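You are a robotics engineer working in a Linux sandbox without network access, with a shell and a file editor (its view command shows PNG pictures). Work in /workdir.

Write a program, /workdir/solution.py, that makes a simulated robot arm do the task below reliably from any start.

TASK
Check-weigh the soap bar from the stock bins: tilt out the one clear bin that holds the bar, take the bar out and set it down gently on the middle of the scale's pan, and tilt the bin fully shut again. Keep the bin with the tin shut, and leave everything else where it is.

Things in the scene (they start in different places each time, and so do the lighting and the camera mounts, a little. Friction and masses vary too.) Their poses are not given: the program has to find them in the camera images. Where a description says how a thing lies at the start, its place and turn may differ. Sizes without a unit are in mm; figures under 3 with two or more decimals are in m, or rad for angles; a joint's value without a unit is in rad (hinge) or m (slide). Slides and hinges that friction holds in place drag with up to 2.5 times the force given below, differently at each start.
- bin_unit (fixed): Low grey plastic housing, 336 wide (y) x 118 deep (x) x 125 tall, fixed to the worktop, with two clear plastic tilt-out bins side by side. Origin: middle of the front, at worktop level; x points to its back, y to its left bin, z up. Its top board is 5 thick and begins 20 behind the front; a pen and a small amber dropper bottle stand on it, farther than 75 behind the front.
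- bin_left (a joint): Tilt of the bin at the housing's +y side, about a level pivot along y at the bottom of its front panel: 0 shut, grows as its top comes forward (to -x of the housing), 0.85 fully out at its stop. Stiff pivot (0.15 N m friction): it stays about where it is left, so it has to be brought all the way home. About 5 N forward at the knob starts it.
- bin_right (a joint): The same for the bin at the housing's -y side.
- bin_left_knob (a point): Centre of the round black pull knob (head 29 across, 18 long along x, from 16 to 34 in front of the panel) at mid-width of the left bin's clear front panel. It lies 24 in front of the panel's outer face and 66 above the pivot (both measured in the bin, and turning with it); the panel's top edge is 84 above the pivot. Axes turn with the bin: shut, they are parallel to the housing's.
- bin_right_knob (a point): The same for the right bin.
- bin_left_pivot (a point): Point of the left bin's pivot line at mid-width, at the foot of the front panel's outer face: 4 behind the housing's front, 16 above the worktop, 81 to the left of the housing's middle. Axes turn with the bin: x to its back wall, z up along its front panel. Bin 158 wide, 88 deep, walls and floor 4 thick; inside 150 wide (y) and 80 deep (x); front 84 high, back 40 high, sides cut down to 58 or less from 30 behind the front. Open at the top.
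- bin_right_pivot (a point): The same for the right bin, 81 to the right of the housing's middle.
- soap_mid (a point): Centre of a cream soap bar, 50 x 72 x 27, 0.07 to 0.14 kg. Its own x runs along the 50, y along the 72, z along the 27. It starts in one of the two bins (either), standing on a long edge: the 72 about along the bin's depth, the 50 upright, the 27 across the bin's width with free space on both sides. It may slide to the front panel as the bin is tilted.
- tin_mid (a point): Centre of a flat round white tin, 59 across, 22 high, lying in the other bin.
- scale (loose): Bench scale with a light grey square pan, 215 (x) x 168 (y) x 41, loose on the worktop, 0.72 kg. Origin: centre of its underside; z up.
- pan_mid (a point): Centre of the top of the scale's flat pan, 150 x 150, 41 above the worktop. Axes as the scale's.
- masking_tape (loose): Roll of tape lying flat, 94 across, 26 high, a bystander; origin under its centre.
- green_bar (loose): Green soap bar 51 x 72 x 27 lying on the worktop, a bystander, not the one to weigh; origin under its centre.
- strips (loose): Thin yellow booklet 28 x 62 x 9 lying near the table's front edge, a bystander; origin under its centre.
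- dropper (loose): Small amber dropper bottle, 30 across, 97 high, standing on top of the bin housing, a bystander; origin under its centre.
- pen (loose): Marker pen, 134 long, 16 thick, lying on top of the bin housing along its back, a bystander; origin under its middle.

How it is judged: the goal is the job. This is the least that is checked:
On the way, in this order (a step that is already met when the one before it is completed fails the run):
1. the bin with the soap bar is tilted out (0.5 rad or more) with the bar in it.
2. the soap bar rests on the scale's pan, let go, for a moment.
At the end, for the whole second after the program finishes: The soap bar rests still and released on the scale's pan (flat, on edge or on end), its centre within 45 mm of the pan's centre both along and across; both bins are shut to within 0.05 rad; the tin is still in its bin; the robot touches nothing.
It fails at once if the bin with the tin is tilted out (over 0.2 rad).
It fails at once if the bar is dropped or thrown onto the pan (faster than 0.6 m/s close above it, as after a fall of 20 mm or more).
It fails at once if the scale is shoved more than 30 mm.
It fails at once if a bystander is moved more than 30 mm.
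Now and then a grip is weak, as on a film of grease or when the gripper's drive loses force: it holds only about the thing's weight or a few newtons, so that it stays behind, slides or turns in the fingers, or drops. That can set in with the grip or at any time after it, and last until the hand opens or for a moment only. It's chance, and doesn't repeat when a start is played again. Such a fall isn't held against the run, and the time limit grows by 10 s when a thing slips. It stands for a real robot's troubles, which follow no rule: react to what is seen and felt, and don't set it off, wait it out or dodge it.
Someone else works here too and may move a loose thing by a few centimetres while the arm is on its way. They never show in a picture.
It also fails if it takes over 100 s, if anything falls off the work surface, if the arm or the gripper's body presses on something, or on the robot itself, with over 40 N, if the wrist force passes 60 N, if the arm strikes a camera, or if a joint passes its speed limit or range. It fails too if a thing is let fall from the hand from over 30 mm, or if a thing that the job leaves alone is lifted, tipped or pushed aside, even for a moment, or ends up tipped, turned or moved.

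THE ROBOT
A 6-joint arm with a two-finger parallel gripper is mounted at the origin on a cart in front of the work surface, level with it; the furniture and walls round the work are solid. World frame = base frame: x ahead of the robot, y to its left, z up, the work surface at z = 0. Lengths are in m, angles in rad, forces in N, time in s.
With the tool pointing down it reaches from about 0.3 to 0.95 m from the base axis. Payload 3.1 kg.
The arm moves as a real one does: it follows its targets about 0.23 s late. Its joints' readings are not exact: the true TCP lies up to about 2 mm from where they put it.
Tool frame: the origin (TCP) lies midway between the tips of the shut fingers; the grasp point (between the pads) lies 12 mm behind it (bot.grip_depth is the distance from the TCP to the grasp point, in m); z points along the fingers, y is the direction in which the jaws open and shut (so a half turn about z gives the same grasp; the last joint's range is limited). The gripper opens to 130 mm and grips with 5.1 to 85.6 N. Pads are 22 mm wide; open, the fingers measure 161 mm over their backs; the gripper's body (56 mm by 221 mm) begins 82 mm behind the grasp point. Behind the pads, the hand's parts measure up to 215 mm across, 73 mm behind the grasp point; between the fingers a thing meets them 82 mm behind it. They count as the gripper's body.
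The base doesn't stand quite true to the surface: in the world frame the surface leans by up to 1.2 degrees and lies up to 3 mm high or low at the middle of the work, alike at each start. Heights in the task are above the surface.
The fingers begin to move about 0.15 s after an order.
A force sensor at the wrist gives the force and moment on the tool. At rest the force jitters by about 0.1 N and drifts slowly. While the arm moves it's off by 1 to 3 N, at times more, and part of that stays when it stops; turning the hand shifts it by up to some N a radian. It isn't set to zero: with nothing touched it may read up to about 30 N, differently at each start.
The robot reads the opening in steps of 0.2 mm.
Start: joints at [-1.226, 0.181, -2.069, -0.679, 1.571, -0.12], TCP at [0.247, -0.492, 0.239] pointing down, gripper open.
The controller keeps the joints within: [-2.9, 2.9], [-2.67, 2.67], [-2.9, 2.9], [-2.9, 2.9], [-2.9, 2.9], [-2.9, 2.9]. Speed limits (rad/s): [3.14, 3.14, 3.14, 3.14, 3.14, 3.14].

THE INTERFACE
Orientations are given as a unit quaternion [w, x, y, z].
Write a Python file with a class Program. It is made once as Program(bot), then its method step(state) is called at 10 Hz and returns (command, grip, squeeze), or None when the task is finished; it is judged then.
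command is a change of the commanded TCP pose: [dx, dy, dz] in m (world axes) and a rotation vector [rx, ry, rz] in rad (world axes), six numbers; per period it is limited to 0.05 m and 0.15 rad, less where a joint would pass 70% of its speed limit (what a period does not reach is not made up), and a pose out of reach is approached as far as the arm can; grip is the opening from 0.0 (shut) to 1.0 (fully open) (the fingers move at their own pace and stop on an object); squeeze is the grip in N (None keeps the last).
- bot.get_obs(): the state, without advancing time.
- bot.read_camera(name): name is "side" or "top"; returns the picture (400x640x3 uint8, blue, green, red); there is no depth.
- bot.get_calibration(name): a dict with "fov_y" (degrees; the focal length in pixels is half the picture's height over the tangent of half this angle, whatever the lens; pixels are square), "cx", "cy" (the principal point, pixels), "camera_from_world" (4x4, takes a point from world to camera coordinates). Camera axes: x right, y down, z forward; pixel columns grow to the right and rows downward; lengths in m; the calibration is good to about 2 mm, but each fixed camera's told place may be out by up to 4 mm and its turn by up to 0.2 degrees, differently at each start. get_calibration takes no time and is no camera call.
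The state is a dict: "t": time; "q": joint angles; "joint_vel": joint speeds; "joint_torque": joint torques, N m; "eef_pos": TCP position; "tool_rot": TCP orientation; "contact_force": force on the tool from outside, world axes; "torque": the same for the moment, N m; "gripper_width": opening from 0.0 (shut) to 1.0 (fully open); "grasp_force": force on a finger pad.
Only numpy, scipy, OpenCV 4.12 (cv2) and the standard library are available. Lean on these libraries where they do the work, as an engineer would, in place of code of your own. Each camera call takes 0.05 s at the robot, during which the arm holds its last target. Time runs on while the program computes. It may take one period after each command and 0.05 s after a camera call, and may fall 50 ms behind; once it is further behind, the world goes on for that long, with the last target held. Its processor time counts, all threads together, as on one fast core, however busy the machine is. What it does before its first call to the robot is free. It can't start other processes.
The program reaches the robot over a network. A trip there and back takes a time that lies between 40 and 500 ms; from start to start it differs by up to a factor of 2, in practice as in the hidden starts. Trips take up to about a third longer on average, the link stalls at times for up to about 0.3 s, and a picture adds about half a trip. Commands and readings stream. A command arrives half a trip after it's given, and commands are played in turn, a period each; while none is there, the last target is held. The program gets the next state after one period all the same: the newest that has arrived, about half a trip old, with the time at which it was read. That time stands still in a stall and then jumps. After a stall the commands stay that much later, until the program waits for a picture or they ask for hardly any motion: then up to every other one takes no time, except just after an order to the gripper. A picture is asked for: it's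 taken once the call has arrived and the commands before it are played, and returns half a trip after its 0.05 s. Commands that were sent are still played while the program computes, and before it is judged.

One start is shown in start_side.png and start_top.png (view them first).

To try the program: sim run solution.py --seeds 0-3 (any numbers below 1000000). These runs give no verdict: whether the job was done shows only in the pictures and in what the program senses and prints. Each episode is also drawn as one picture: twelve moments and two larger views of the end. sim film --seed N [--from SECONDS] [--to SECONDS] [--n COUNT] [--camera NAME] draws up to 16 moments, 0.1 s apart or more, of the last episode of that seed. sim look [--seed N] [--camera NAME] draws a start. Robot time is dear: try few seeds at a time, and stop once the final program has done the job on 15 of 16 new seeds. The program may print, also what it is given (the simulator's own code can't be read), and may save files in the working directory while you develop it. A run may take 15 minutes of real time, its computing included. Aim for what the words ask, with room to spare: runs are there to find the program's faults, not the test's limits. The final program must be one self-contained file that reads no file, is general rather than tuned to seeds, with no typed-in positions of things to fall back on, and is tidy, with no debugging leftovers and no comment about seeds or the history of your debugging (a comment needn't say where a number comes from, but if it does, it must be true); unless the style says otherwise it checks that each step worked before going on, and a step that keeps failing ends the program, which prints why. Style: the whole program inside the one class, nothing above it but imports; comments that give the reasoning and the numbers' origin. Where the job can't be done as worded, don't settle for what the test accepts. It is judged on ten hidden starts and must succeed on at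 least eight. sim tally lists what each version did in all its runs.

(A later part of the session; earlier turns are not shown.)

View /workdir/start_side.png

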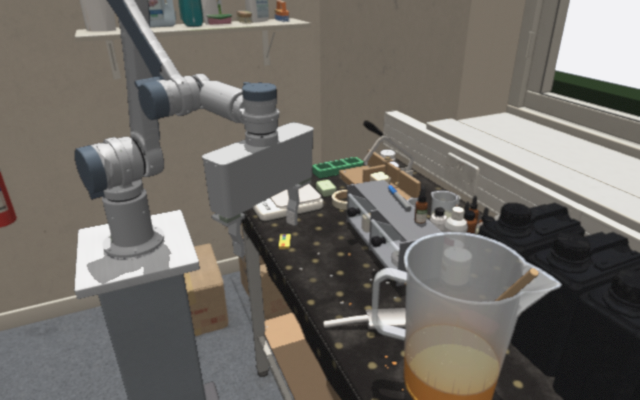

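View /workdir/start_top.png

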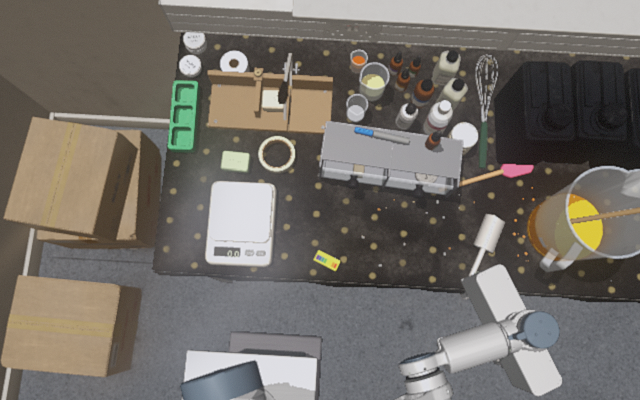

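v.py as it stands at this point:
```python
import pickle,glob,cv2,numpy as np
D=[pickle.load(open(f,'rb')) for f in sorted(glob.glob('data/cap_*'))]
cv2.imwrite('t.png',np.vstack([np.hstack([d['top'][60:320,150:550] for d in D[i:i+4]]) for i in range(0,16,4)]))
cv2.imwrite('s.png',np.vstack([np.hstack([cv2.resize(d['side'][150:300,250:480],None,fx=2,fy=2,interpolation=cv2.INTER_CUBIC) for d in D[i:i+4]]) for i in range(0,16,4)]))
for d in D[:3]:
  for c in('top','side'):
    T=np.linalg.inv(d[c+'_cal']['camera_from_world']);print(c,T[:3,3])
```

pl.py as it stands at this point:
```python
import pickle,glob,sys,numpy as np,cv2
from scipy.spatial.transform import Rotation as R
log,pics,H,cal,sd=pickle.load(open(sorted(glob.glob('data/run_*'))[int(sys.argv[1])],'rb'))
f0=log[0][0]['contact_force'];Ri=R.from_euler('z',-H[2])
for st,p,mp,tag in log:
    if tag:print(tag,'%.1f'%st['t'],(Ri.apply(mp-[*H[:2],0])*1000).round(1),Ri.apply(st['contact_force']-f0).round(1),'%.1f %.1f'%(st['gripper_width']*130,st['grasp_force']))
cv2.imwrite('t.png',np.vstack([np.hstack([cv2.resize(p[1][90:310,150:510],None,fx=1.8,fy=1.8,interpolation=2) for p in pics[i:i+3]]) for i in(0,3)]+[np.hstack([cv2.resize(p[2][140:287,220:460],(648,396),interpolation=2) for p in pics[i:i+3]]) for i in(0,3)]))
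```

```bash
cd /workdir; cat > solution.py <<'E'
import itertools

import cv2
import numpy as np
from scipy import ndimage
from scipy.optimize import least_squares
from scipy.spatial.transform import Rotation


class Program:
    """Check-weighs the soap bar: tilt its bin out, set the bar on the pan, shut the bin.

    The job is a loop that looks at the scene and does whichever step is still missing, so
    each step is checked by the next look, and a slip or a moved scale is simply more work.
    Steps are generators that yield once per control period. Poses are 4x4 matrices; the
    hand's pose is that of its grasp point. Units are m, rad, N and s.
    """

    class StepFailed(Exception):
        """A step went wrong in a way that is worth another look and another try."""

    class GiveUp(Exception):
        """The job cannot go on."""

    # Sizes from the task's description.
    JAW_SPAN = 0.130
    BAR = np.array([0.050, 0.072, 0.027])
    BIN_Y = 0.081
    BIN_STOP = 0.85
    KNOB_WIDTH = 0.029
    SCALE = np.array([0.215, 0.168, 0.041])
    # The pan's centre lies this far from the scale's, away from the display (measured in
    # top pictures).
    PAN_OFFSET = 0.026
    # The worktop's plane in the base frame, z = a + b x + c y. It is the same at each start
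    # and was measured by touching the worktop at four places.
    SURFACE = (-0.00125, 0.0098, 0.0018)

    # Grip on the knob in the bin's frame: 2 mm outside its centre, clear of the panel.
    KNOB_GRIP = np.array([-0.026, 0.0, 0.066])
    # Fingers pointing away from the base by more than this take joint 4 near its limit.
    MAX_PITCH = 0.48
    # Grasp point height at which the fingertips pass over an open bin (75 high) or the bar
    # standing on the pan (113 at most), and the hand's body over the housing.
    TRAVEL_Z = 0.135
    # The pivot needs up to 10 N at the knob; the bar weighs up to 1.4 N. The light squeeze
    # still holds the bar, but lets it slide before it can be pressed hard on the pan.
    KNOB_SQUEEZE, BAR_SQUEEZE, LIGHT_SQUEEZE = 25.0, 30.0, 6.0
    MAX_TRIES = 4
    PERIOD = 0.1

    def __init__(self, bot):
        self.bot = bot
        self.job = self._job()
        self.state = self.actual = self.target = self.home = None
        self.opening, self.squeeze = self.JAW_SPAN, self.KNOB_SQUEEZE
        self.held = None  # (name, least width) of what should be between the fingers
        self.cameras, self.pictures, self.fixed_cream = {}, {}, {}
        self.white = np.ones(3, np.float32)
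        self.housing = self.scale = self.bar = self.support = None
        self.side = 0  # +1: the bar's bin is the left one, -1: the right one
        self.tilt = self.tilt_zero = 0.0

    def step(self, state):
        self.state = state
        to_tcp = self._pose([0, 0, self.bot.grip_depth])
        turn = Rotation.from_quat(state["tool_rot"], scalar_first=True).as_matrix()
        self.actual = self._pose(state["eef_pos"], turn) @ np.linalg.inv(to_tcp)
        if self.target is None:
            self.target = self.home = self.actual
        try:
            goal = next(self.job)
        except StopIteration:
            return None
        except self.GiveUp as reason:
            print(f"Giving up: {reason}.")
            return None
        command = self._difference(self.target @ to_tcp, goal @ to_tcp)
        self.target = goal
        return command, self.opening / self.JAW_SPAN, self.squeeze

    # ------------------------------------------------------------------ the job

    def _job(self):
        self._survey()
        tries = {}
        action = self._open_bin
        while action is not None:
            name = action.__name__.strip("_").replace("_", " ")
            tries[name] = tries.get(name, 0) + 1
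            if tries[name] > self.MAX_TRIES:
                raise self.GiveUp(f"'{name}' did not work in {self.MAX_TRIES} tries")
            failed = False
            try:
                yield from action()
            except self.StepFailed as reason:
                print(f"{self.state['t']:.1f} s, {name}: {reason}.")
                failed = True
                yield from self._back_out()
            yield from self._look(from_afar=failed and action == self._weigh_bar)
            action = self._next_action()
        print(f"Done: the bar is {1000 * self._off_centre():.0f} mm from the pan's centre "
              f"and its bin is shut (tilt {self.tilt:.3f} rad).")

    def _next_action(self):
        """The step that the last look shows to be missing, or None when all is done."""
        # Half of the 0.05 rad that counts as shut; the picture gives about 0.01 rad.
        shut = self.tilt < 0.025
        if self.support == "bin":
            return self._weigh_bar if self.tilt > self.BIN_STOP - 0.05 else self._open_bin
        # Moving the bar again takes about 20 s, so late in the run a wider miss stands.
        allowed = 0.020 if self.state["t"] < 60 else 0.035
        if self.support == "pan" and self._off_centre() < allowed:
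            return None if shut else self._shut_bin
        if not shut and self._plan_grasp() is None:
            return self._shut_bin  # the open bin may be what is in the way
        return self._weigh_bar

    def _off_centre(self):
        return np.linalg.norm((self.bar[:2, 3] - self._pan()[:2, 3]))

    def _open_bin(self):
        yield from self._swing_bin(self.BIN_STOP)

    def _shut_bin(self):
        yield from self._swing_bin(0.0)

    def _swing_bin(self, end):
        """Grips the knob and leads it round the pivot until the end stop is felt."""
        start = self.tilt
        way = 1.0 if end > 0 else -1.0
        self.opening = 0.065
        yield from self._reach(self._knob_grip(start), 0.06)
        unloaded, before = self._force(), self.actual
        yield from self._close_on("knob", self.KNOB_WIDTH - 0.006, self.KNOB_SQUEEZE)

        # The arm gives sideways, so the closing jaws draw the hand to the knob's middle.
        # That tells the housing's place along y better than the cameras do.
        across = self.housing[:3, 1]
        self._shift_scene(across * (across @ (self.actual - before)[:3, 3]))

        # 0.027 rad a period for most of the way, then 0.01 rad, which loads the stop by
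        # only 1 to 3 N a period while the news of it is on its way.
        slow_from = end - way * min(0.05, max(way * (end - start), 0.0))
        swift = np.arange(start, slow_from, way * 0.027)
        slow = np.arange(slow_from, end + way * 0.16, way * 0.01)
        give, drags = np.zeros(3), []
        for count, tilt in enumerate(np.r_[swift, slow]):
            pivot = self._bin(self._knob_tilt())
            outward = pivot[:3, :3] @ self.KNOB_GRIP / np.linalg.norm(self.KNOB_GRIP)
            load = self._force() - unloaded
            drags.append(way * load @ np.cross(across, outward))
            # A load along the radius means that the arc is off: yield to it, with a gain
            # low enough for the arm's 12 N/mm and a delay of six periods.
            give = give + outward * np.clip(outward @ load, -20, 20) * 1.2e-5
            sliding = max(np.median(drags[:len(swift) + 1][-5:]), 4.0)
            at_stop = count > len(swift) and drags[-1] > sliding + 5.0
            if at_stop:
                break
            if np.linalg.norm(load) > 35.0:
                raise self.StepFailed("the bin is jammed")
            yield from self._tick(self._pose(give) @ self._knob_grip(tilt))
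        yield from self._let_go(0.065)
        yield from self._move([self._backed(self.target, 0.05)], 0.15)

    def _weigh_bar(self):
        """Takes the bar from wherever it lies and sets it on the middle of the pan."""
        plan = self._plan_grasp()
        if plan is None:
            raise self.GiveUp("there is no room for the hand where the bar lies")
        grasp, self.opening = plan
        yield from self._reach(grasp, 0.085)
        yield from self._close_on("bar", self.BAR.min() - 0.008, self.BAR_SQUEEZE)
        in_hand = np.linalg.inv(grasp) @ self.bar

        if self.support == "bin":
            # Along the front panel, 3 mm off it, until the bar's rear corner is past the
            # top board; then straight up over the panel's edge.
            out = self._pose(self._bin(self.tilt)[:3, :3] @ [0.003, 0, 0.062]) @ grasp
            yield from self._move([out, self._pose([0, 0, 0.04]) @ out], 0.09)
        else:
            yield from self._move([self._raised(grasp, self.TRAVEL_Z - 0.02)], 0.12)

        # Pause in front of the housing and beside the scale: the top camera sees whether
        # the scale has been moved, the side camera whether the bar has shifted in the hand.
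        spot = self._apply(np.linalg.inv(self.housing), self.target[:3, 3])
        spot[0], spot[2] = -0.135, 0.115
        spot[1] = min(spot[1], self._apply(np.linalg.inv(self.housing), self.scale[:3, 3])[1] - 0.3)
        pause = self.housing @ self._hand(spot, self._upright_pitch(in_hand))
        yield from self._move([pause], 0.2)
        yield from self._take_pictures()
        self._find_scale()
        yield from self._set_down(self._bar_in_hand(in_hand))

    def _set_down(self, in_hand):
        """Carries the bar low to the pan and lowers it until the pan is felt."""
        pitch = self._upright_pitch(in_hand)
        bar = self._hand([0, 0, 0], pitch) @ in_hand
        bottom = self._corners(bar, -self.BAR / 2, self.BAR / 2)[:, 2].min()
        level = self._hand([-bar[0, 3], -bar[1, 3], -bottom], pitch)
        x, y = self._pan()[:2, 3]
        places = [self._on_worktop(x, y, yaw) @ self._pose([0, 0, self.SCALE[2]]) @ level
                  for yaw in (0, 0.4, -0.4, 0.8, -0.8, 1.3, -1.3)]
        boxes = self._housing_boxes()
        place = max(places, key=lambda p: min(self._clearance(p, 0.09, boxes), 0.02))

        # 25 mm leaves room for the corner of a bar that turns in the fingers (19 mm).
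        hover = self._pose([0, 0, 0.025]) @ place
        yield from self._move([self._raised(hover, place[2, 3] + 0.04), hover], 0.22)
        self.squeeze = self.LIGHT_SQUEEZE
        yield from self._settle()
        unloaded = self._force()
        while self._force()[2] - unloaded[2] < 3.0:
            height = self.target[2, 3] - place[2, 3]
            if height < -0.025:
                raise self.StepFailed("the pan was not felt under the bar")
            # 15 mm/s, and 4 mm/s from where the pan is expected.
            drop = 0.0015 if height > 0.003 else 0.0004
            yield from self._tick(self._pose([0, 0, -drop]) @ self.target)
        yield from self._let_go(min(self._width() + 0.04, self.JAW_SPAN))
        yield from self._move([self._raised(self.target, self.TRAVEL_Z)], 0.15)

    def _back_out(self):
        """Frees the hand after a failed step."""
        if self.held is not None and self.held[0] == "bar" and self._width() > self.held[1]:
            raise self.GiveUp("the bar is in the hand and cannot be set down")
        if self._width() > 0.005 and self.opening == 0:
            yield from self._let_go(min(self._width() + 0.03, self.JAW_SPAN))
        self.held = None
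        yield from self._move([self._backed(self.actual, 0.05)], 0.15)

    def _look(self, from_afar):
        """Takes the hand out of view and finds the bin's tilt, the scale and the bar."""
        # In front of the housing the hand hides only the worktop's front edge; back over
        # the floor, at the starting place, it hides none of it.
        near = self.housing @ self._hand([-0.2, -self.BIN_Y, self.TRAVEL_Z], 0.0)
        far = self._hand(self.home[:3, 3], 0.0)
        for view in [far, near] if from_afar else [near, far]:
            yield from self._move([self._raised(self.target, self.TRAVEL_Z), view], 0.3)
            yield from self._take_pictures()
            self.tilt = float(np.clip(self._measure_tilt(), 0.0, self.BIN_STOP))
            scale_seen = self._find_scale()
            if self._find_bar() and scale_seen:
                return
            if self.support == "bin" and self.tilt < self.BIN_STOP - 0.05:
                return  # the top board still hides the bar
        raise self.GiveUp("the bar cannot be seen" if scale_seen else "the scale cannot be seen")

    # ------------------------------------------------------------------ motion

    def _tick(self, goal):
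        """One control period, after which what is held must still be there."""
        yield goal
        if self.held is not None and self._width() < self.held[1]:
            raise self.StepFailed(f"the {self.held[0]} slipped out of the fingers")

    def _move(self, waypoints, speed, max_load=np.inf):
        """Runs through the waypoints, at 0.7 rad/s at most so that no joint is held back."""
        origin, unloaded = self.target, self._force()
        knots = np.array([self._difference(origin, pose) for pose in [origin] + waypoints])
        legs = np.diff(knots, axis=0)
        times = np.maximum(np.linalg.norm(legs[:, :3], axis=1) / speed,
                           np.linalg.norm(legs[:, 3:], axis=1) / 0.7)
        times = np.r_[0, np.cumsum(times + 1e-6)]
        # A running mean over three periods eases the start, the corners and the stop.
        clock = np.arange(0, times[-1] + 2 * self.PERIOD, self.PERIOD)
        path = np.column_stack([np.interp(clock, times, column) for column in knots.T])
        path = np.vstack([ndimage.uniform_filter1d(path, 3, axis=0, mode="nearest")])
        for offset in path:
            if np.linalg.norm(self._force() - unloaded) > max_load:
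                raise self.StepFailed("the hand ran into something")
            turn = Rotation.from_rotvec(offset[3:]).as_matrix() @ origin[:3, :3]
            yield from self._tick(self._pose(origin[:3, 3] + offset[:3], turn))

    def _settle(self):
        """Waits until the readings, however late, show the hand at its target."""
        for _ in range(25):
            error = np.linalg.norm(self._difference(self.actual, self.target)[:3])
            if error < 0.003 and np.abs(self.state["joint_vel"]).max() < 0.015:
                return
            yield from self._tick(self.target)
        raise self.StepFailed("the hand did not arrive")

    def _reach(self, grasp, run_in):
        """Travels above the clutter, then comes in along the fingers."""
        entry = self._backed(grasp, run_in)
        above = [self._raised(pose, self.TRAVEL_Z) for pose in (self.target, entry)]
        yield from self._move(above + [entry], 0.3)
        yield from self._move([self._backed(grasp, 0.035)], 0.12, max_load=12.0)
        yield from self._move([grasp], 0.05, max_load=12.0)
        yield from self._settle()

    def _close_on(self, name, least_width, squeeze):
        """Shuts the jaws and checks that they stopped on something."""
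        widths = [self._width()]
        self.opening, self.squeeze = 0.0, squeeze
        for _ in range(25):
            yield from self._tick(self.target)
            widths.append(self._width())
            if widths[-1] < widths[0] - 0.003 and np.ptp(widths[-3:]) < 0.0005:
                break
        if self._width() < least_width:
            raise self.StepFailed(f"the jaws missed the {name}")
        self.held = (name, least_width)

    def _let_go(self, opening):
        """Unloads the arm, which would otherwise spring forward, then opens the jaws."""
        self.held = None
        yield from self._tick(self.actual)
        yield from self._tick(self.target)
        self.opening = opening
        for _ in range(25):
            yield from self._tick(self.target)
            if self._width() > opening - 0.012:
                return
        raise self.GiveUp("the jaws do not open")

    def _force(self):
        return np.array(self.state["contact_force"])

    def _width(self):
        return self.state["gripper_width"] * self.JAW_SPAN

    # ------------------------------------------------------------------ grasp planning

    def _knob_grip(self, tilt):
        """The hand turns with the bin as far as the arm allows; the knob rolls the rest."""
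        point = self._apply(np.linalg.inv(self.housing) @ self._bin(tilt), self.KNOB_GRIP)
        return self.housing @ self._hand(point, self.MAX_PITCH * tilt / self.BIN_STOP)

    def _knob_tilt(self):
        """The bin's tilt according to where the hand is on its arc."""
        x, _, z = self._apply(np.linalg.inv(self._bin(0.0)), self.actual[:3, 3])
        return np.arctan2(-x, z) - np.arctan2(-self.KNOB_GRIP[0], self.KNOB_GRIP[2])

    def _plan_grasp(self):
        """The most central, least slanted grasp with room to spare: (pose, opening) or None."""
        floor = self._supports()[self.support]
        up = floor[:3, 2]
        upright = np.abs(up @ self.bar[:3, :3]).argmax()
        axes = sorted({0, 1, 2} - {upright}, key=lambda axis: self.BAR[axis])
        boxes = self._housing_boxes() + [
            (self.scale, [-self.SCALE[0] / 2, -self.SCALE[1] / 2, 0], self.SCALE * [0.5, 0.5, 1]),
            (self.housing, [-1, -1, -1], [1, 1, 0])]
        best, best_room = None, 0.001
        for axis, aside, slant, spare in itertools.product(
                axes, (0, 0.009, -0.009), (0, 0.2, -0.2, 0.4, -0.4, 0.55, -0.55),
                (0.055, 0.040, 0.026, 0.014)):
            jaw = self.bar[:3, axis]
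            fingers = Rotation.from_rotvec(slant * jaw).apply(-up)
            if fingers[0] > np.sin(self.MAX_PITCH) or fingers[2] > -np.cos(0.6):
                continue
            jaw = -jaw if jaw[1] > 0 else jaw  # of the two half turns, the one joint 6 has room for
            # The lower corner of the 22 mm wide fingertips stays 6 mm above the support.
            tips = self.bot.grip_depth * np.cos(slant) + 0.011 * abs(np.sin(slant))
            lift = max(0.002, tips + 0.006 - self.BAR[upright] / 2)
            grasp = self._pose(self.bar[:3, 3] + lift * up + aside * np.cross(jaw, up),
                               np.column_stack([np.cross(jaw, fingers), jaw, fingers]))
            opening = self.BAR[axis] + spare
            room = self._clearance(grasp, opening, boxes)
            if self.support == "worktop" and self._fingers_on_clutter(grasp, opening):
                room = min(room, 0.002)
            if room > 0.0055:
                return grasp, opening
            if room > best_room:
                best, best_room = (grasp, opening), room
        return best

    def _fingers_on_clutter(self, grasp, opening):
        """Whether the top picture shows something bright where the fingertips would land."""
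        reach = opening / 2 + 0.008
        tips = self._grid([-0.01, 0, 0.01], [-reach - 0.006, -reach, reach, reach + 0.006], 0.008)
        return np.sum(self._sample("top", self._apply(grasp, tips)).max(-1) > 175) > 1

    def _housing_boxes(self):
        """The housing, its bins and what stands on it, as (pose, low corner, high corner)."""
        housing, own = self.housing, self._bin(self.tilt)
        other = -self.side * self.BIN_Y
        boxes = [(housing, [0.02, -0.168, 0.12], [0.118, 0.168, 0.125]),  # top board
                 (housing, [0.06, -0.168, 0.12], [0.118, 0.168, 0.225]),  # pen and dropper
                 (housing, [0, other - 0.087, 0], [0.118, other + 0.087, 0.125]),
                 (housing, [-0.03, other - 0.015, 0.067], [0, other + 0.015, 0.097]),  # its knob
                 (housing, [0, 0.165 * self.side - 0.003, 0], [0.118, 0.165 * self.side + 0.003, 0.125]),
                 (own, [0, -0.079, 0], [0.004, 0.079, 0.084]),  # front panel
                 (own, [0, -0.079, 0], [0.088, 0.079, 0.004]),  # floor
                 (own, [-0.034, -0.015, 0.051], [0, 0.015, 0.081])]  # knob
        for y in (-0.079, 0.075):  # side walls
            boxes += [(own, [0, y, 0], [0.03, y + 0.004, 0.084]),
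                      (own, [0, y, 0], [0.088, y + 0.004, 0.058])]
        return boxes

    def _hand_boxes(self, opening):
        """The two fingers and the body, as (low corner, high corner) in the hand's frame."""
        fingers = [([-0.011, y, -0.075], [0.011, y + 0.0155, self.bot.grip_depth])
                   for y in (opening / 2, -opening / 2 - 0.0155)]
        return fingers + [([-0.028, -0.111, -0.17], [0.028, 0.111, -0.073])]

    def _clearance(self, hand, opening, boxes):
        """The least distance between the hand and the boxes."""
        points = []
        for (low, high), spacing in zip(self._hand_boxes(opening), (0.008, 0.008, 0.02)):
            axes = [np.linspace(a, b, int((b - a) / spacing) + 2) for a, b in zip(low, high)]
            points.append(np.stack(np.meshgrid(*axes), -1).reshape(-1, 3))
        points = self._apply(hand, np.vstack(points))
        least = np.inf
        for pose, low, high in boxes:
            local = (points - pose[:3, 3]) @ pose[:3, :3]
            least = min(least, np.linalg.norm(local - np.clip(local, low, high), axis=1).min())
        return least

    def _upright_pitch(self, in_hand):
        """The hand's pitch, within reach, that puts a face of the held bar level."""
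        axis = in_hand[:3, np.abs(in_hand[1, :3]).argmin()]
        pitches = (np.arctan2(axis[0], -axis[2]) + np.pi / 2 * np.arange(-4, 5))
        return float(np.clip(pitches[np.abs(pitches + 0.15).argmin()], -0.7, 0.4))

    # ------------------------------------------------------------------ vision

    def _survey(self):
        """Finds the housing, the scale and the bar's bin in the first pictures."""
        for name in ("top", "side"):
            lens = self.bot.get_calibration(name)
            self.pictures[name] = self.bot.read_camera(name).astype(np.float32)
            focal = self.pictures[name].shape[0] / 2 / np.tan(np.radians(lens["fov_y"]) / 2)
            matrix = np.array([[focal, 0, lens["cx"]], [0, focal, lens["cy"]], [0, 0, 1]])
            self.cameras[name] = matrix @ np.array(lens["camera_from_world"])[:3]
        self._find_housing()
        if not self._find_scale():
            raise self.GiveUp("the scale cannot be seen")
        # The grey pan gives the light's colour.
        patch = self._grid(np.linspace(-0.05, 0.05, 11), np.linspace(-0.05, 0.05, 11), 0)
        grey = np.median(self._sample("top", self._apply(self._pan(), patch)), axis=(0, 1))
        self.white = grey / grey[1]
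        self._find_bar_bin()
        self.tilt_zero = self._measure_tilt()
        # Whatever is cream now, outside the housing, is not the bar.
        for name in self.cameras:
            inside = self._silhouette(name, self.housing, [0, -0.168, 0], [0.118, 0.168, 0.125])
            self.fixed_cream[name] = self._cream(name) & ~inside

    def _take_pictures(self):
        # The arm comes to rest about 0.3 s after its last target.
        for _ in range(3):
            yield from self._tick(self.target)
        for name in self.cameras:
            self.pictures[name] = self.bot.read_camera(name).astype(np.float32)
        yield from self._tick(self.target)

    def _find_housing(self):
        def is_grey(colour):
            return (np.ptp(colour, axis=-1) < 0.2 * colour.max(-1)) & (colour.min(-1) > 85)

        # From above, the top board and the bins' fronts make one grey patch of about
        # 136 x 336, centred 50 behind the front. The front must face the robot.
        x, y, yaw = self._match_rectangle(is_grey, 0.125, (0.136, 0.336), np.arange(-0.7, 0.71, 0.05))
        guess = [x - 0.05 * np.cos(yaw), y - 0.05 * np.sin(yaw), yaw]
        edges = [([0.118, -0.16], [0.118, 0.16]), ([0.025, 0.168], [0.113, 0.168]),
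                 ([0.025, -0.168], [0.113, -0.168]), ([0.02, -0.16], [0.02, 0.16])]
        # The board's front edge has too little contrast from above.
        top, quality = self._fit_edges("top", guess, edges[:3], 0.125)
        if quality < 0.55:
            raise self.GiveUp("the bin housing cannot be seen")
        side, quality = self._fit_edges("side", top, edges, 0.125)
        if quality < 0.45 or np.linalg.norm((side - top)[:2]) > 0.025:
            side = top

        # Each camera is out by some mm. The side camera is as good as the top one across
        # its line of sight, so the two are averaged in that direction, and both are then
        # shifted to see the housing at the averaged place.
        across = np.cross(self.cameras["side"][2, :3], [0, 0, 1])[:2]
        across /= np.linalg.norm(across)
        place = top[:2] + across * (across @ (side - top)[:2]) / 2
        self.housing = self._on_worktop(*place, top[2])
        for name, seen in (("top", top), ("side", side)):
            self.cameras[name] = self.cameras[name] @ self._pose([*(seen[:2] - place), 0])

    def _shift_scene(self, shift):
        """Corrects the housing's place, and with it all that the cameras tell."""
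        self.housing = self._pose(shift) @ self.housing
        for name in self.cameras:
            self.cameras[name] = self.cameras[name] @ self._pose(-shift)

    def _find_bar_bin(self):
        """Looks down the gap in front of the top board: the bar is yellower than the tin."""
        strip = self._grid(np.arange(0.012, 0.028, 0.002), np.arange(-0.06, 0.06, 0.001), 0.07)
        yellow = {}
        for side in (1, -1):
            points = self._apply(self.housing, strip + [0, side * self.BIN_Y, 0])
            blue, green, _ = self._sample("top", points).mean(0).T
            profile = ndimage.uniform_filter1d((green - blue) / green, 21)
            yellow[side] = profile.max() - np.percentile(profile, 20)
        self.side = max(yellow, key=yellow.get)
        # Opening the wrong bin cannot be undone, so the difference has to be plain.
        if yellow[self.side] < 1.25 * yellow[-self.side] or yellow[self.side] < 0.04:
            raise self.GiveUp("the bar cannot be told from the tin")
        self.support = "bin"

    def _find_scale(self):
        """Updates the scale's pose, if it can be seen."""
        def is_white(colour):
            return np.clip((colour.min(-1) - 90) / 80, 0, 1) * (np.ptp(colour, axis=-1) < 45)

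        height = 0.028  # about where its outline lies, seen from above
        guess = self._match_rectangle(is_white, height, self.SCALE[:2], np.arange(0, np.pi, 0.1))
        a, b = self.SCALE[:2] / 2
        edges = [([s * a, 0.02 - b], [s * a, b - 0.02]) for s in (1, -1)]
        edges += [([0.02 - a, s * b], [a - 0.02, s * b]) for s in (1, -1)]
        (x, y, yaw), quality = self._fit_edges("top", guess, edges, height, tolerance=1.5)
        if quality < 0.6:
            return False
        # The dark display marks the end away from the pan.
        strip = self._grid(np.linspace(-0.088, -0.068, 6), np.linspace(-0.06, 0.06, 30), height)
        poses = [self._on_worktop(x, y, yaw + turn) for turn in (0, np.pi)]
        self.scale = min(poses, key=lambda pose: np.percentile(
            self._sample("top", self._apply(pose, strip)).max(-1), 20))
        return True

    def _measure_tilt(self):
        """The tilt of the bar's bin, from where the top camera sees its panel's rim."""
        tilts = np.arange(-0.12, 1.05, 0.005)
        ys = np.r_[-0.06:-0.02:0.004, 0.02:0.06:0.004]  # either side of the knob
        rim = self._grid([0.0], ys, 0.084)[0]
        points = np.array([self._apply(self._bin(tilt), rim) for tilt in tilts])
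        bright = np.median(self._sample("top", points).mean(-1), axis=1)
        # Well out, the rim is the bin's outline against the dark worktop. Nearly shut, the
        # outline is the panel's foot (at about 0.3) and the rim a bright line behind it.
        outline = tilts[ndimage.gaussian_filter1d(bright, 3, order=1).argmin()]
        if outline > 0.38:
            return outline
        line = ndimage.gaussian_filter1d(bright, 4)
        return tilts[line[tilts < 0.38].argmax()] - self.tilt_zero

    def _cream(self, name):
        """Pixels of the bar's colour: blue 8 to 13 % under green; grey things have 0 to 3 %."""
        picture = cv2.GaussianBlur(self.pictures[name], (0, 0), 0.6) / self.white
        blue, green, red = picture.transpose(2, 0, 1)
        return ((blue < 0.945 * green) & (blue > 0.81 * green) & (red > 0.985 * green)
                & (red < 1.12 * green) & (green > 85))

    def _bar_evidence(self, hand):
        """Per camera: where new cream shows, and where nothing known blocks the view."""
        wall = self.side * self.BIN_Y - 0.083
        blocks = [(self.housing, [0.02, -0.168, 0.12], [0.118, 0.168, 0.125]),
                  (self.housing, [0, wall - 0.003, 0], [0.118, wall + 0.003, 0.125])]
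        width = self._width()
        blocks += [(hand, low, high) for low, high in self._hand_boxes(width)]
        evidence = {}
        for name in self.cameras:
            hidden = np.any([self._silhouette(name, *block) for block in blocks], axis=0)
            cream = self._cream(name) & ~self.fixed_cream[name]
            evidence[name] = (cream, cream | ~hidden)
        return evidence

    def _supports(self):
        """The faces that the bar can rest on."""
        return {"bin": self._bin(self.tilt) @ self._pose([0, 0, 0.004]),
                "pan": self._pan(), "worktop": self.housing}

    def _find_bar(self):
        """Fits the bar, on each face and each support, to the largest new cream patch."""
        evidence = self._bar_evidence(self.target)
        # Opening removes what is thinner than 15 mm: specks, fringes, the tape's ring.
        patches, count = ndimage.label(ndimage.binary_opening(evidence["top"][0], np.ones((6, 6))))
        if count == 0:
            return False
        largest = np.bincount(patches.ravel())[1:].argmax() + 1
        pixel = np.array(ndimage.center_of_mass(patches == largest))[::-1]
        fits = []
        for (name, floor), upright in itertools.product(self._supports().items(), range(3)):
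            floor = floor @ self._pose([0, 0, self.BAR[upright] / 2])
            x, y = self._on_plane("top", pixel, floor)
            in_bin = name == "bin" and self.tilt > 0.4 and -0.01 < x < 0.1 and abs(y) < 0.075
            on_pan = name == "pan" and max(abs(x), abs(y)) < 0.11
            if not (in_bin or on_pan or name == "worktop"):
                continue
            stand = np.roll(np.eye(3), upright + 1, axis=1)

            def place(p, floor=floor, stand=stand):
                return floor @ self._pose([p[0], p[1], 0], self._turn("z", p[2]) @ stand)

            starts = [[x, y, yaw] for yaw in np.arange(0, np.pi, np.pi / 8)]
            fits.append((*self._fit_bar(place, starts, evidence, self.cameras), name))
        overlap, bar, support = max(fits, key=lambda fit: fit[0])
        if overlap < 0.5:
            return False
        self.bar, self.support = bar, support
        return True

    def _bar_in_hand(self, expected):
        """The bar's pose in the hand, corrected if the side camera shows it slid or turned."""
        def place(p):
            centre = expected[:3, 3] + [p[0], 0, p[1]]
            return self.target @ self._pose(centre, self._turn("y", p[2]) @ expected[:3, :3])

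        starts = [[0, slide, turn] for slide in (0, 0.015) for turn in np.arange(-1.5, 1.6, 0.25)]
        overlap, bar = self._fit_bar(place, starts, self._bar_evidence(self.target), ["side"])
        seen = np.linalg.inv(self.target) @ bar
        change = self._difference(expected, seen)
        # Smaller changes are within what the picture can tell.
        moved = np.linalg.norm(change[:3]) > 0.009 or np.linalg.norm(change[3:]) > 0.15
        return seen if moved and overlap > 0.7 else expected

    def _fit_bar(self, place, starts, evidence, names):
        """Fits the outline of the bar at place(p) to the cream pixels: (overlap, pose)."""
        windows = []
        for name in names:
            cream, visible = evidence[name]
            centre = self._project(name, place(starts[0])[:3, 3]).astype(int)
            us, vs = np.meshgrid(*[np.arange(max(c - 28, 0), min(c + 29, size))
                                   for c, size in zip(centre, cream.shape[::-1])])
            keep = visible[vs, us]
            windows.append((name, np.column_stack([us[keep], vs[keep]]), cream[vs, us][keep]))

        def cover(p):
            """How much of each pixel the bar covers, with an edge 1.5 pixels soft."""
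            corners = self._corners(place(p), -self.BAR / 2, self.BAR / 2)
            shares = []
            for name, pixels, _ in windows:
                outline = self._project(name, corners)
                hull = outline[cv2.convexHull(outline.astype(np.float32), returnPoints=False)[:, 0]]
                normals = (np.roll(hull, -1, axis=0) - hull)[:, ::-1] * [1, -1]
                normals /= np.linalg.norm(normals, axis=1, keepdims=True) + 1e-9
                outside = (normals @ pixels.T - (normals * hull).sum(1)[:, None]).max(0)
                shares.append(np.clip(0.5 - outside / 1.5, 0, 1))
            return np.concatenate(shares)

        seen = np.concatenate([cream for _, _, cream in windows])
        start = min(starts, key=lambda p: np.sum((cover(p) - seen) ** 2))
        best = least_squares(lambda p: cover(p) - seen, start, x_scale=[0.003, 0.003, 0.1],
                             ftol=1e-3, max_nfev=12).x
        covered = cover(best) > 0.5
        return np.sum(covered & seen) / max(np.sum(covered | seen), 1), place(best)

    def _match_rectangle(self, test, height, size, yaws):
        """(x, y, yaw) of the level rectangle that passes the test inside and fails it around."""
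        cell = 0.005
        xs, ys = np.arange(0.25, 0.95, cell), np.arange(-0.7, 0.5, cell)  # the arm's reach
        points = self._apply(self._on_worktop(0, 0, 0), self._grid(xs, ys, height))
        passed = test(self._sample("top", points)).astype(np.float32)
        offsets = self._grid(np.arange(-42, 43) * cell, np.arange(-42, 43) * cell, 0)
        found = []
        for yaw in yaws:
            outside = (np.abs(offsets @ self._turn("z", yaw))[..., :2] - np.divide(size, 2)).max(-1)
            inner, ring = outside < 0, (outside > 0) & (outside < 0.02)
            kernel = (inner / inner.sum() - ring / ring.sum()).astype(np.float32)
            _, score, _, (column, row) = cv2.minMaxLoc(cv2.filter2D(passed, -1, kernel))
            found.append((score, xs[row], ys[column], yaw))
        return max(found)[1:]

    def _fit_edges(self, name, guess, edges, height, tolerance=0.7):
        """Fits level edges to the picture: (x, y, yaw), and the share of them that is seen."""
        lines = [np.linspace([*a, height], [*b, height], int(np.hypot(*np.subtract(a, b)) / 0.006))
                 for a, b in edges]
        points = np.vstack(lines)
        ahead = points + np.vstack([np.gradient(line, axis=0) for line in lines])

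        def pixels(p, model=points):
            return self._project(name, self._apply(self._on_worktop(*p), model))

        def colours(uv):
            return cv2.remap(self.pictures[name], uv.astype(np.float32), None, cv2.INTER_CUBIC)

        fit = np.array(guess)
        for reach in (5, 3, 2):  # pixels searched to either side of each edge
            start = pixels(fit)
            normals = (pixels(fit, ahead) - start)[:, ::-1] * [1, -1]
            normals /= np.linalg.norm(normals, axis=1, keepdims=True)
            steps = np.arange(-reach, reach + 0.1, 0.25)
            scan = start[:, None] + steps[:, None] * normals[:, None]
            half = 0.75 * normals[:, None]
            contrast = np.linalg.norm(colours(scan + half) - colours(scan - half), axis=-1)
            found = start + steps[contrast.argmax(1), None] * normals
            clear = contrast.max(1) > 15
            result = least_squares(lambda p: ((pixels(p) - found) * normals).sum(1) * clear,
                                   fit, loss="cauchy", f_scale=0.5, x_scale=0.002)
            fit = result.x
        return fit, np.mean(clear & (np.abs(result.fun) < tolerance))

    def _project(self, name, points):
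        image = self._apply(self.cameras[name], points)
        return image[..., :2] / image[..., 2:]

    def _sample(self, name, points):
        """The picture's colours at a 2-D array of world points."""
        pixels = self._project(name, points).astype(np.float32)
        return cv2.remap(self.pictures[name], pixels, None, cv2.INTER_LINEAR)

    def _on_plane(self, name, pixel, plane):
        """Where a pixel's ray meets the xy plane of a pose, in that pose's frame."""
        point = np.linalg.solve((self.cameras[name] @ plane)[:, [0, 1, 3]], [*pixel, 1])
        return point[:2] / point[2]

    def _silhouette(self, name, pose, low, high):
        outline = self._project(name, self._corners(pose, low, high)).round().astype(np.int32)
        mask = np.zeros(self.pictures[name].shape[:2], np.uint8)
        return cv2.fillConvexPoly(mask, cv2.convexHull(outline), 1).astype(bool)

    # ------------------------------------------------------------------ geometry

    def _on_worktop(self, x, y, yaw):
        level, slope_x, slope_y = self.SURFACE
        lean = Rotation.from_rotvec([slope_y, -slope_x, 0]).as_matrix()
        return self._pose([x, y, level + slope_x * x + slope_y * y], lean @ self._turn("z", yaw))

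    def _bin(self, tilt):
        """The pivot frame of the bar's bin."""
        return self.housing @ self._pose([0.004, self.side * self.BIN_Y, 0.016], self._turn("y", -tilt))

    def _pan(self):
        return self.scale @ self._pose([self.PAN_OFFSET, 0, self.SCALE[2]])

    def _hand(self, point, pitch):
        """The hand with its jaws along y, pointing down and, by the pitch, towards +x."""
        return self._pose(point, self._turn("y", -pitch) @ np.diag([1.0, -1.0, -1.0]))

    def _backed(self, hand, distance):
        return hand @ self._pose([0, 0, -distance])

    def _raised(self, hand, height):
        return self._pose([0, 0, max(height - hand[2, 3], 0)]) @ hand

    def _corners(self, pose, low, high):
        return self._apply(pose, np.array(list(itertools.product(*zip(low, high)))))

    @staticmethod
    def _pose(point, turn=np.eye(3)):
        pose = np.eye(4)
        pose[:3, :3], pose[:3, 3] = turn, point
        return pose

    @staticmethod
    def _turn(axis, angle):
        return cv2.Rodrigues(np.eye(3)["xyz".index(axis)] * angle)[0]

    @staticmethod
    def _apply(pose, points):
        return points @ pose[:3, :3].T + pose[:3, 3]

    @staticmethod
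    def _difference(a, b):
        """The shift and the rotation vector from pose a to pose b."""
        turn = Rotation.from_matrix(b[:3, :3] @ a[:3, :3].T)
        return np.r_[b[:3, 3] - a[:3, 3], turn.as_rotvec()]

    @staticmethod
    def _grid(xs, ys, z):
        x, y = np.meshgrid(xs, ys, indexing="ij")
        return np.stack([x, y, np.full_like(x, z)], -1)
E
cat > off.py <<'E'
import pickle,glob,cv2,numpy as np,time
from solution import Program
from scipy.spatial.transform import Rotation as R
np.set_printoptions(precision=4,suppress=True,linewidth=200)
class Bot:
    grip_depth=.0115
    def __init__(s,d): s.d=d
    def read_camera(s,n): return s.d[n]
    def get_calibration(s,n): return s.d[n+'_cal']
def draw(p,name,boxes,sl,k=3):
    im=cv2.resize(p.pictures[name].astype('u1'),None,fx=k,fy=k,interpolation=2)
    for pose,lo,hi in boxes:
        uv=(p._project(name,p._corners(pose,lo,hi))+.5)*k-.5
        cv2.polylines(im,[cv2.convexHull(uv.round().astype('i4'))],True,(0,0,255),1)
    return im[sl[0]*k:sl[1]*k,sl[2]*k:sl[3]*k]
if __name__=='__main__':
  ims=[]
  for f in sorted(glob.glob('data/cap_*')):
    d=pickle.load(open(f,'rb'));p=Program(Bot(d));t=time.process_time();p._survey();t=time.process_time()-t
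    strip = p._grid(np.arange(0.012, 0.028, 0.002), np.arange(-0.06, 0.06, 0.001), 0.07);Y=[]
    from scipy import ndimage
    for side in(p.side,-p.side):
        b,g,_=p._sample('top',p._apply(p.housing,strip+[0,side*.081,0])).mean(0).T;pr=ndimage.uniform_filter1d((g-b)/g,21);Y.append(pr.max()-np.percentile(pr,20))
    print(p.housing[:2,3],p.side,np.array(Y),round(p.tilt_zero,3),p._pan()[:3,3],p.white,round(t,2))
    ims.append(draw(p,'top',[(p._pan(),[-.075,-.075,0],[.075,.075,0])],(160,290,160,320)))
  cv2.imwrite('t.png',np.vstack([np.hstack(ims[i:i+4]) for i in range(0,16,4)]))
  log,pics,H,cal,sd=pickle.load(open(sorted(glob.glob('data/run_*'))[0],'rb'))
  p=Program(Bot({'top':pics[0][1],'side':pics[0][2],'top_cal':cal['top'],'side_cal':cal['side']}));p._survey()
  for n,a,b,pp,q in pics[1:]:
    p.pictures={'top':a.astype('f4'),'side':b.astype('f4')};p.target=p._pose(pp,R.from_quat(q).as_matrix());p.state={'gripper_width':.027/.13 if n in('held','hover') else .5}
    t=time.process_time()
    if n in('held','hover'):
        r=p._bar_in_hand(ih);print(n,p._find_scale(),r is ih,p._upright_pitch(r));continue
    p.tilt=p._measure_tilt();print(n,p.tilt,p._find_scale(),p._find_bar(),p.support,(np.linalg.inv(p._supports()[p.support])@p.bar)[:3].ravel(),time.process_time()-t)
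    g,o=p._plan_grasp();print((np.linalg.inv(p._supports()[p.support])@g)[:3].ravel(),o,time.process_time()-t)
    if n=='open':ih=np.linalg.inv(g)@p.bar
E
python3 off.py
```

View /workdir/t.png

```text
[ 0.5687 -0.295 ] -1 [0.1036 0.0221] 0.0 [0.4712 0.1322 0.0446] [0.9848 1.     1.0187] 0.43
[ 0.5635 -0.233 ] -1 [0.1122 0.0291] -0.01 [0.4791 0.1236 0.0447] [0.9565 1.     1.0314] 0.41
[ 0.544  -0.3021] -1 [0.1118 0.0276] 0.0 [0.4492 0.0197 0.0442] [0.9934 1.     1.0188] 0.31
[ 0.5537 -0.2922] -1 [0.1036 0.0235] 0.0 [0.4785 0.0119 0.0445] [0.9768 1.     1.0227] 0.31
[ 0.5744 -0.2485] 1 [0.09   0.0326] -0.01 [0.4832 0.0996 0.0447] [1.029 1.    0.997] 0.3
[ 0.5785 -0.2751] -1 [0.1185 0.0316] -0.01 [0.4608 0.0729 0.0444] [1.0159 1.     0.9983] 0.39
[ 0.5661 -0.291 ] 1 [0.11   0.0222] -0.005 [0.4717 0.0976 0.0446] [1.0161 1.     1.0133] 0.42
[ 0.5676 -0.2393] -1 [0.1097 0.0237] 0.0 [0.4714 0.1224 0.0446] [1.0112 1.     1.0085] 0.41
[ 0.5552 -0.2345] 1 [0.1352 0.0635] -0.005 [0.4716 0.1027 0.0446] [1.0344 1.     0.9902] 0.4
[ 0.58   -0.2916] 1 [0.1134 0.022 ] -0.01 [0.4894 0.0762 0.0447] [1.0082 1.     1.0076] 0.42
[ 0.5818 -0.2992] -1 [0.1    0.0242] -0.005 [0.4639 0.0201 0.0443] [0.9759 1.     1.0329] 0.33
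[ 0.5425 -0.2778] 1 [0.1062 0.0238] -0.015 [0.4511 0.0426 0.0442] [0.9877 1.     1.0213] 0.28
[ 0.5643 -0.28  ] 1 [0.0993 0.0153] -0.015 [0.4616 0.1581 0.0446] [0.9985 1.     1.0094] 0.3
[ 0.5791 -0.2445] -1 [0.1059 0.0236] 0.0 [0.5171 0.1671 0.0451] [0.9853 1.     1.0125] 0.34
[ 0.5763 -0.2834] 1 [0.0976 0.025 ] 0.005 [0.4876 0.0752 0.0447] [0.9782 1.     1.0296] 0.34
[ 0.5699 -0.2455] 1 [0.0938 0.0257] -0.015 [0.4817 0.1237 0.0447] [1.0088 1.     1.0068] 0.37
open 0.8800000000000009 True True bin [-0.      0.9998 -0.018   0.0444 -0.      0.018   0.9998  0.0095  1.      0.      0.      0.025 ] 0.2301323289999999
[ 0.9209  0.018  -0.3894  0.0444  0.0165 -0.9998 -0.007   0.0095 -0.3894 -0.     -0.9211  0.027 ] 0.082 0.23162632000000016
held True True -0.3999999999999999
hover False True -0.3999999999999999
placed 0.8800000000000009 True False bin [-0.      0.9998 -0.018   0.0444 -0.      0.018   0.9998  0.0095  1.      0.      0.      0.025 ] 0.21027817000000049
[ 0.9209  0.018  -0.3894  0.0444  0.0165 -0.9998 -0.007   0.0095 -0.3894 -0.     -0.9211  0.027 ] 0.082 0.21174022299999962
shut 0.0 True False bin [-0.7707  0.637  -0.0114  0.0059  0.      0.018   0.9998  0.0095  0.6372  0.7706 -0.0138  0.0487] 0.20824650700000014
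Traceback (most recent call last):
  File "/workdir/off.py", line 35, in <module>
    g,o=p._plan_grasp();print((np.linalg.inv(p._supports()[p.support])@g)[:3].ravel(),o,time.process_time()-t)
    ^^^
TypeError: cannot unpack non-iterable NoneType object
```

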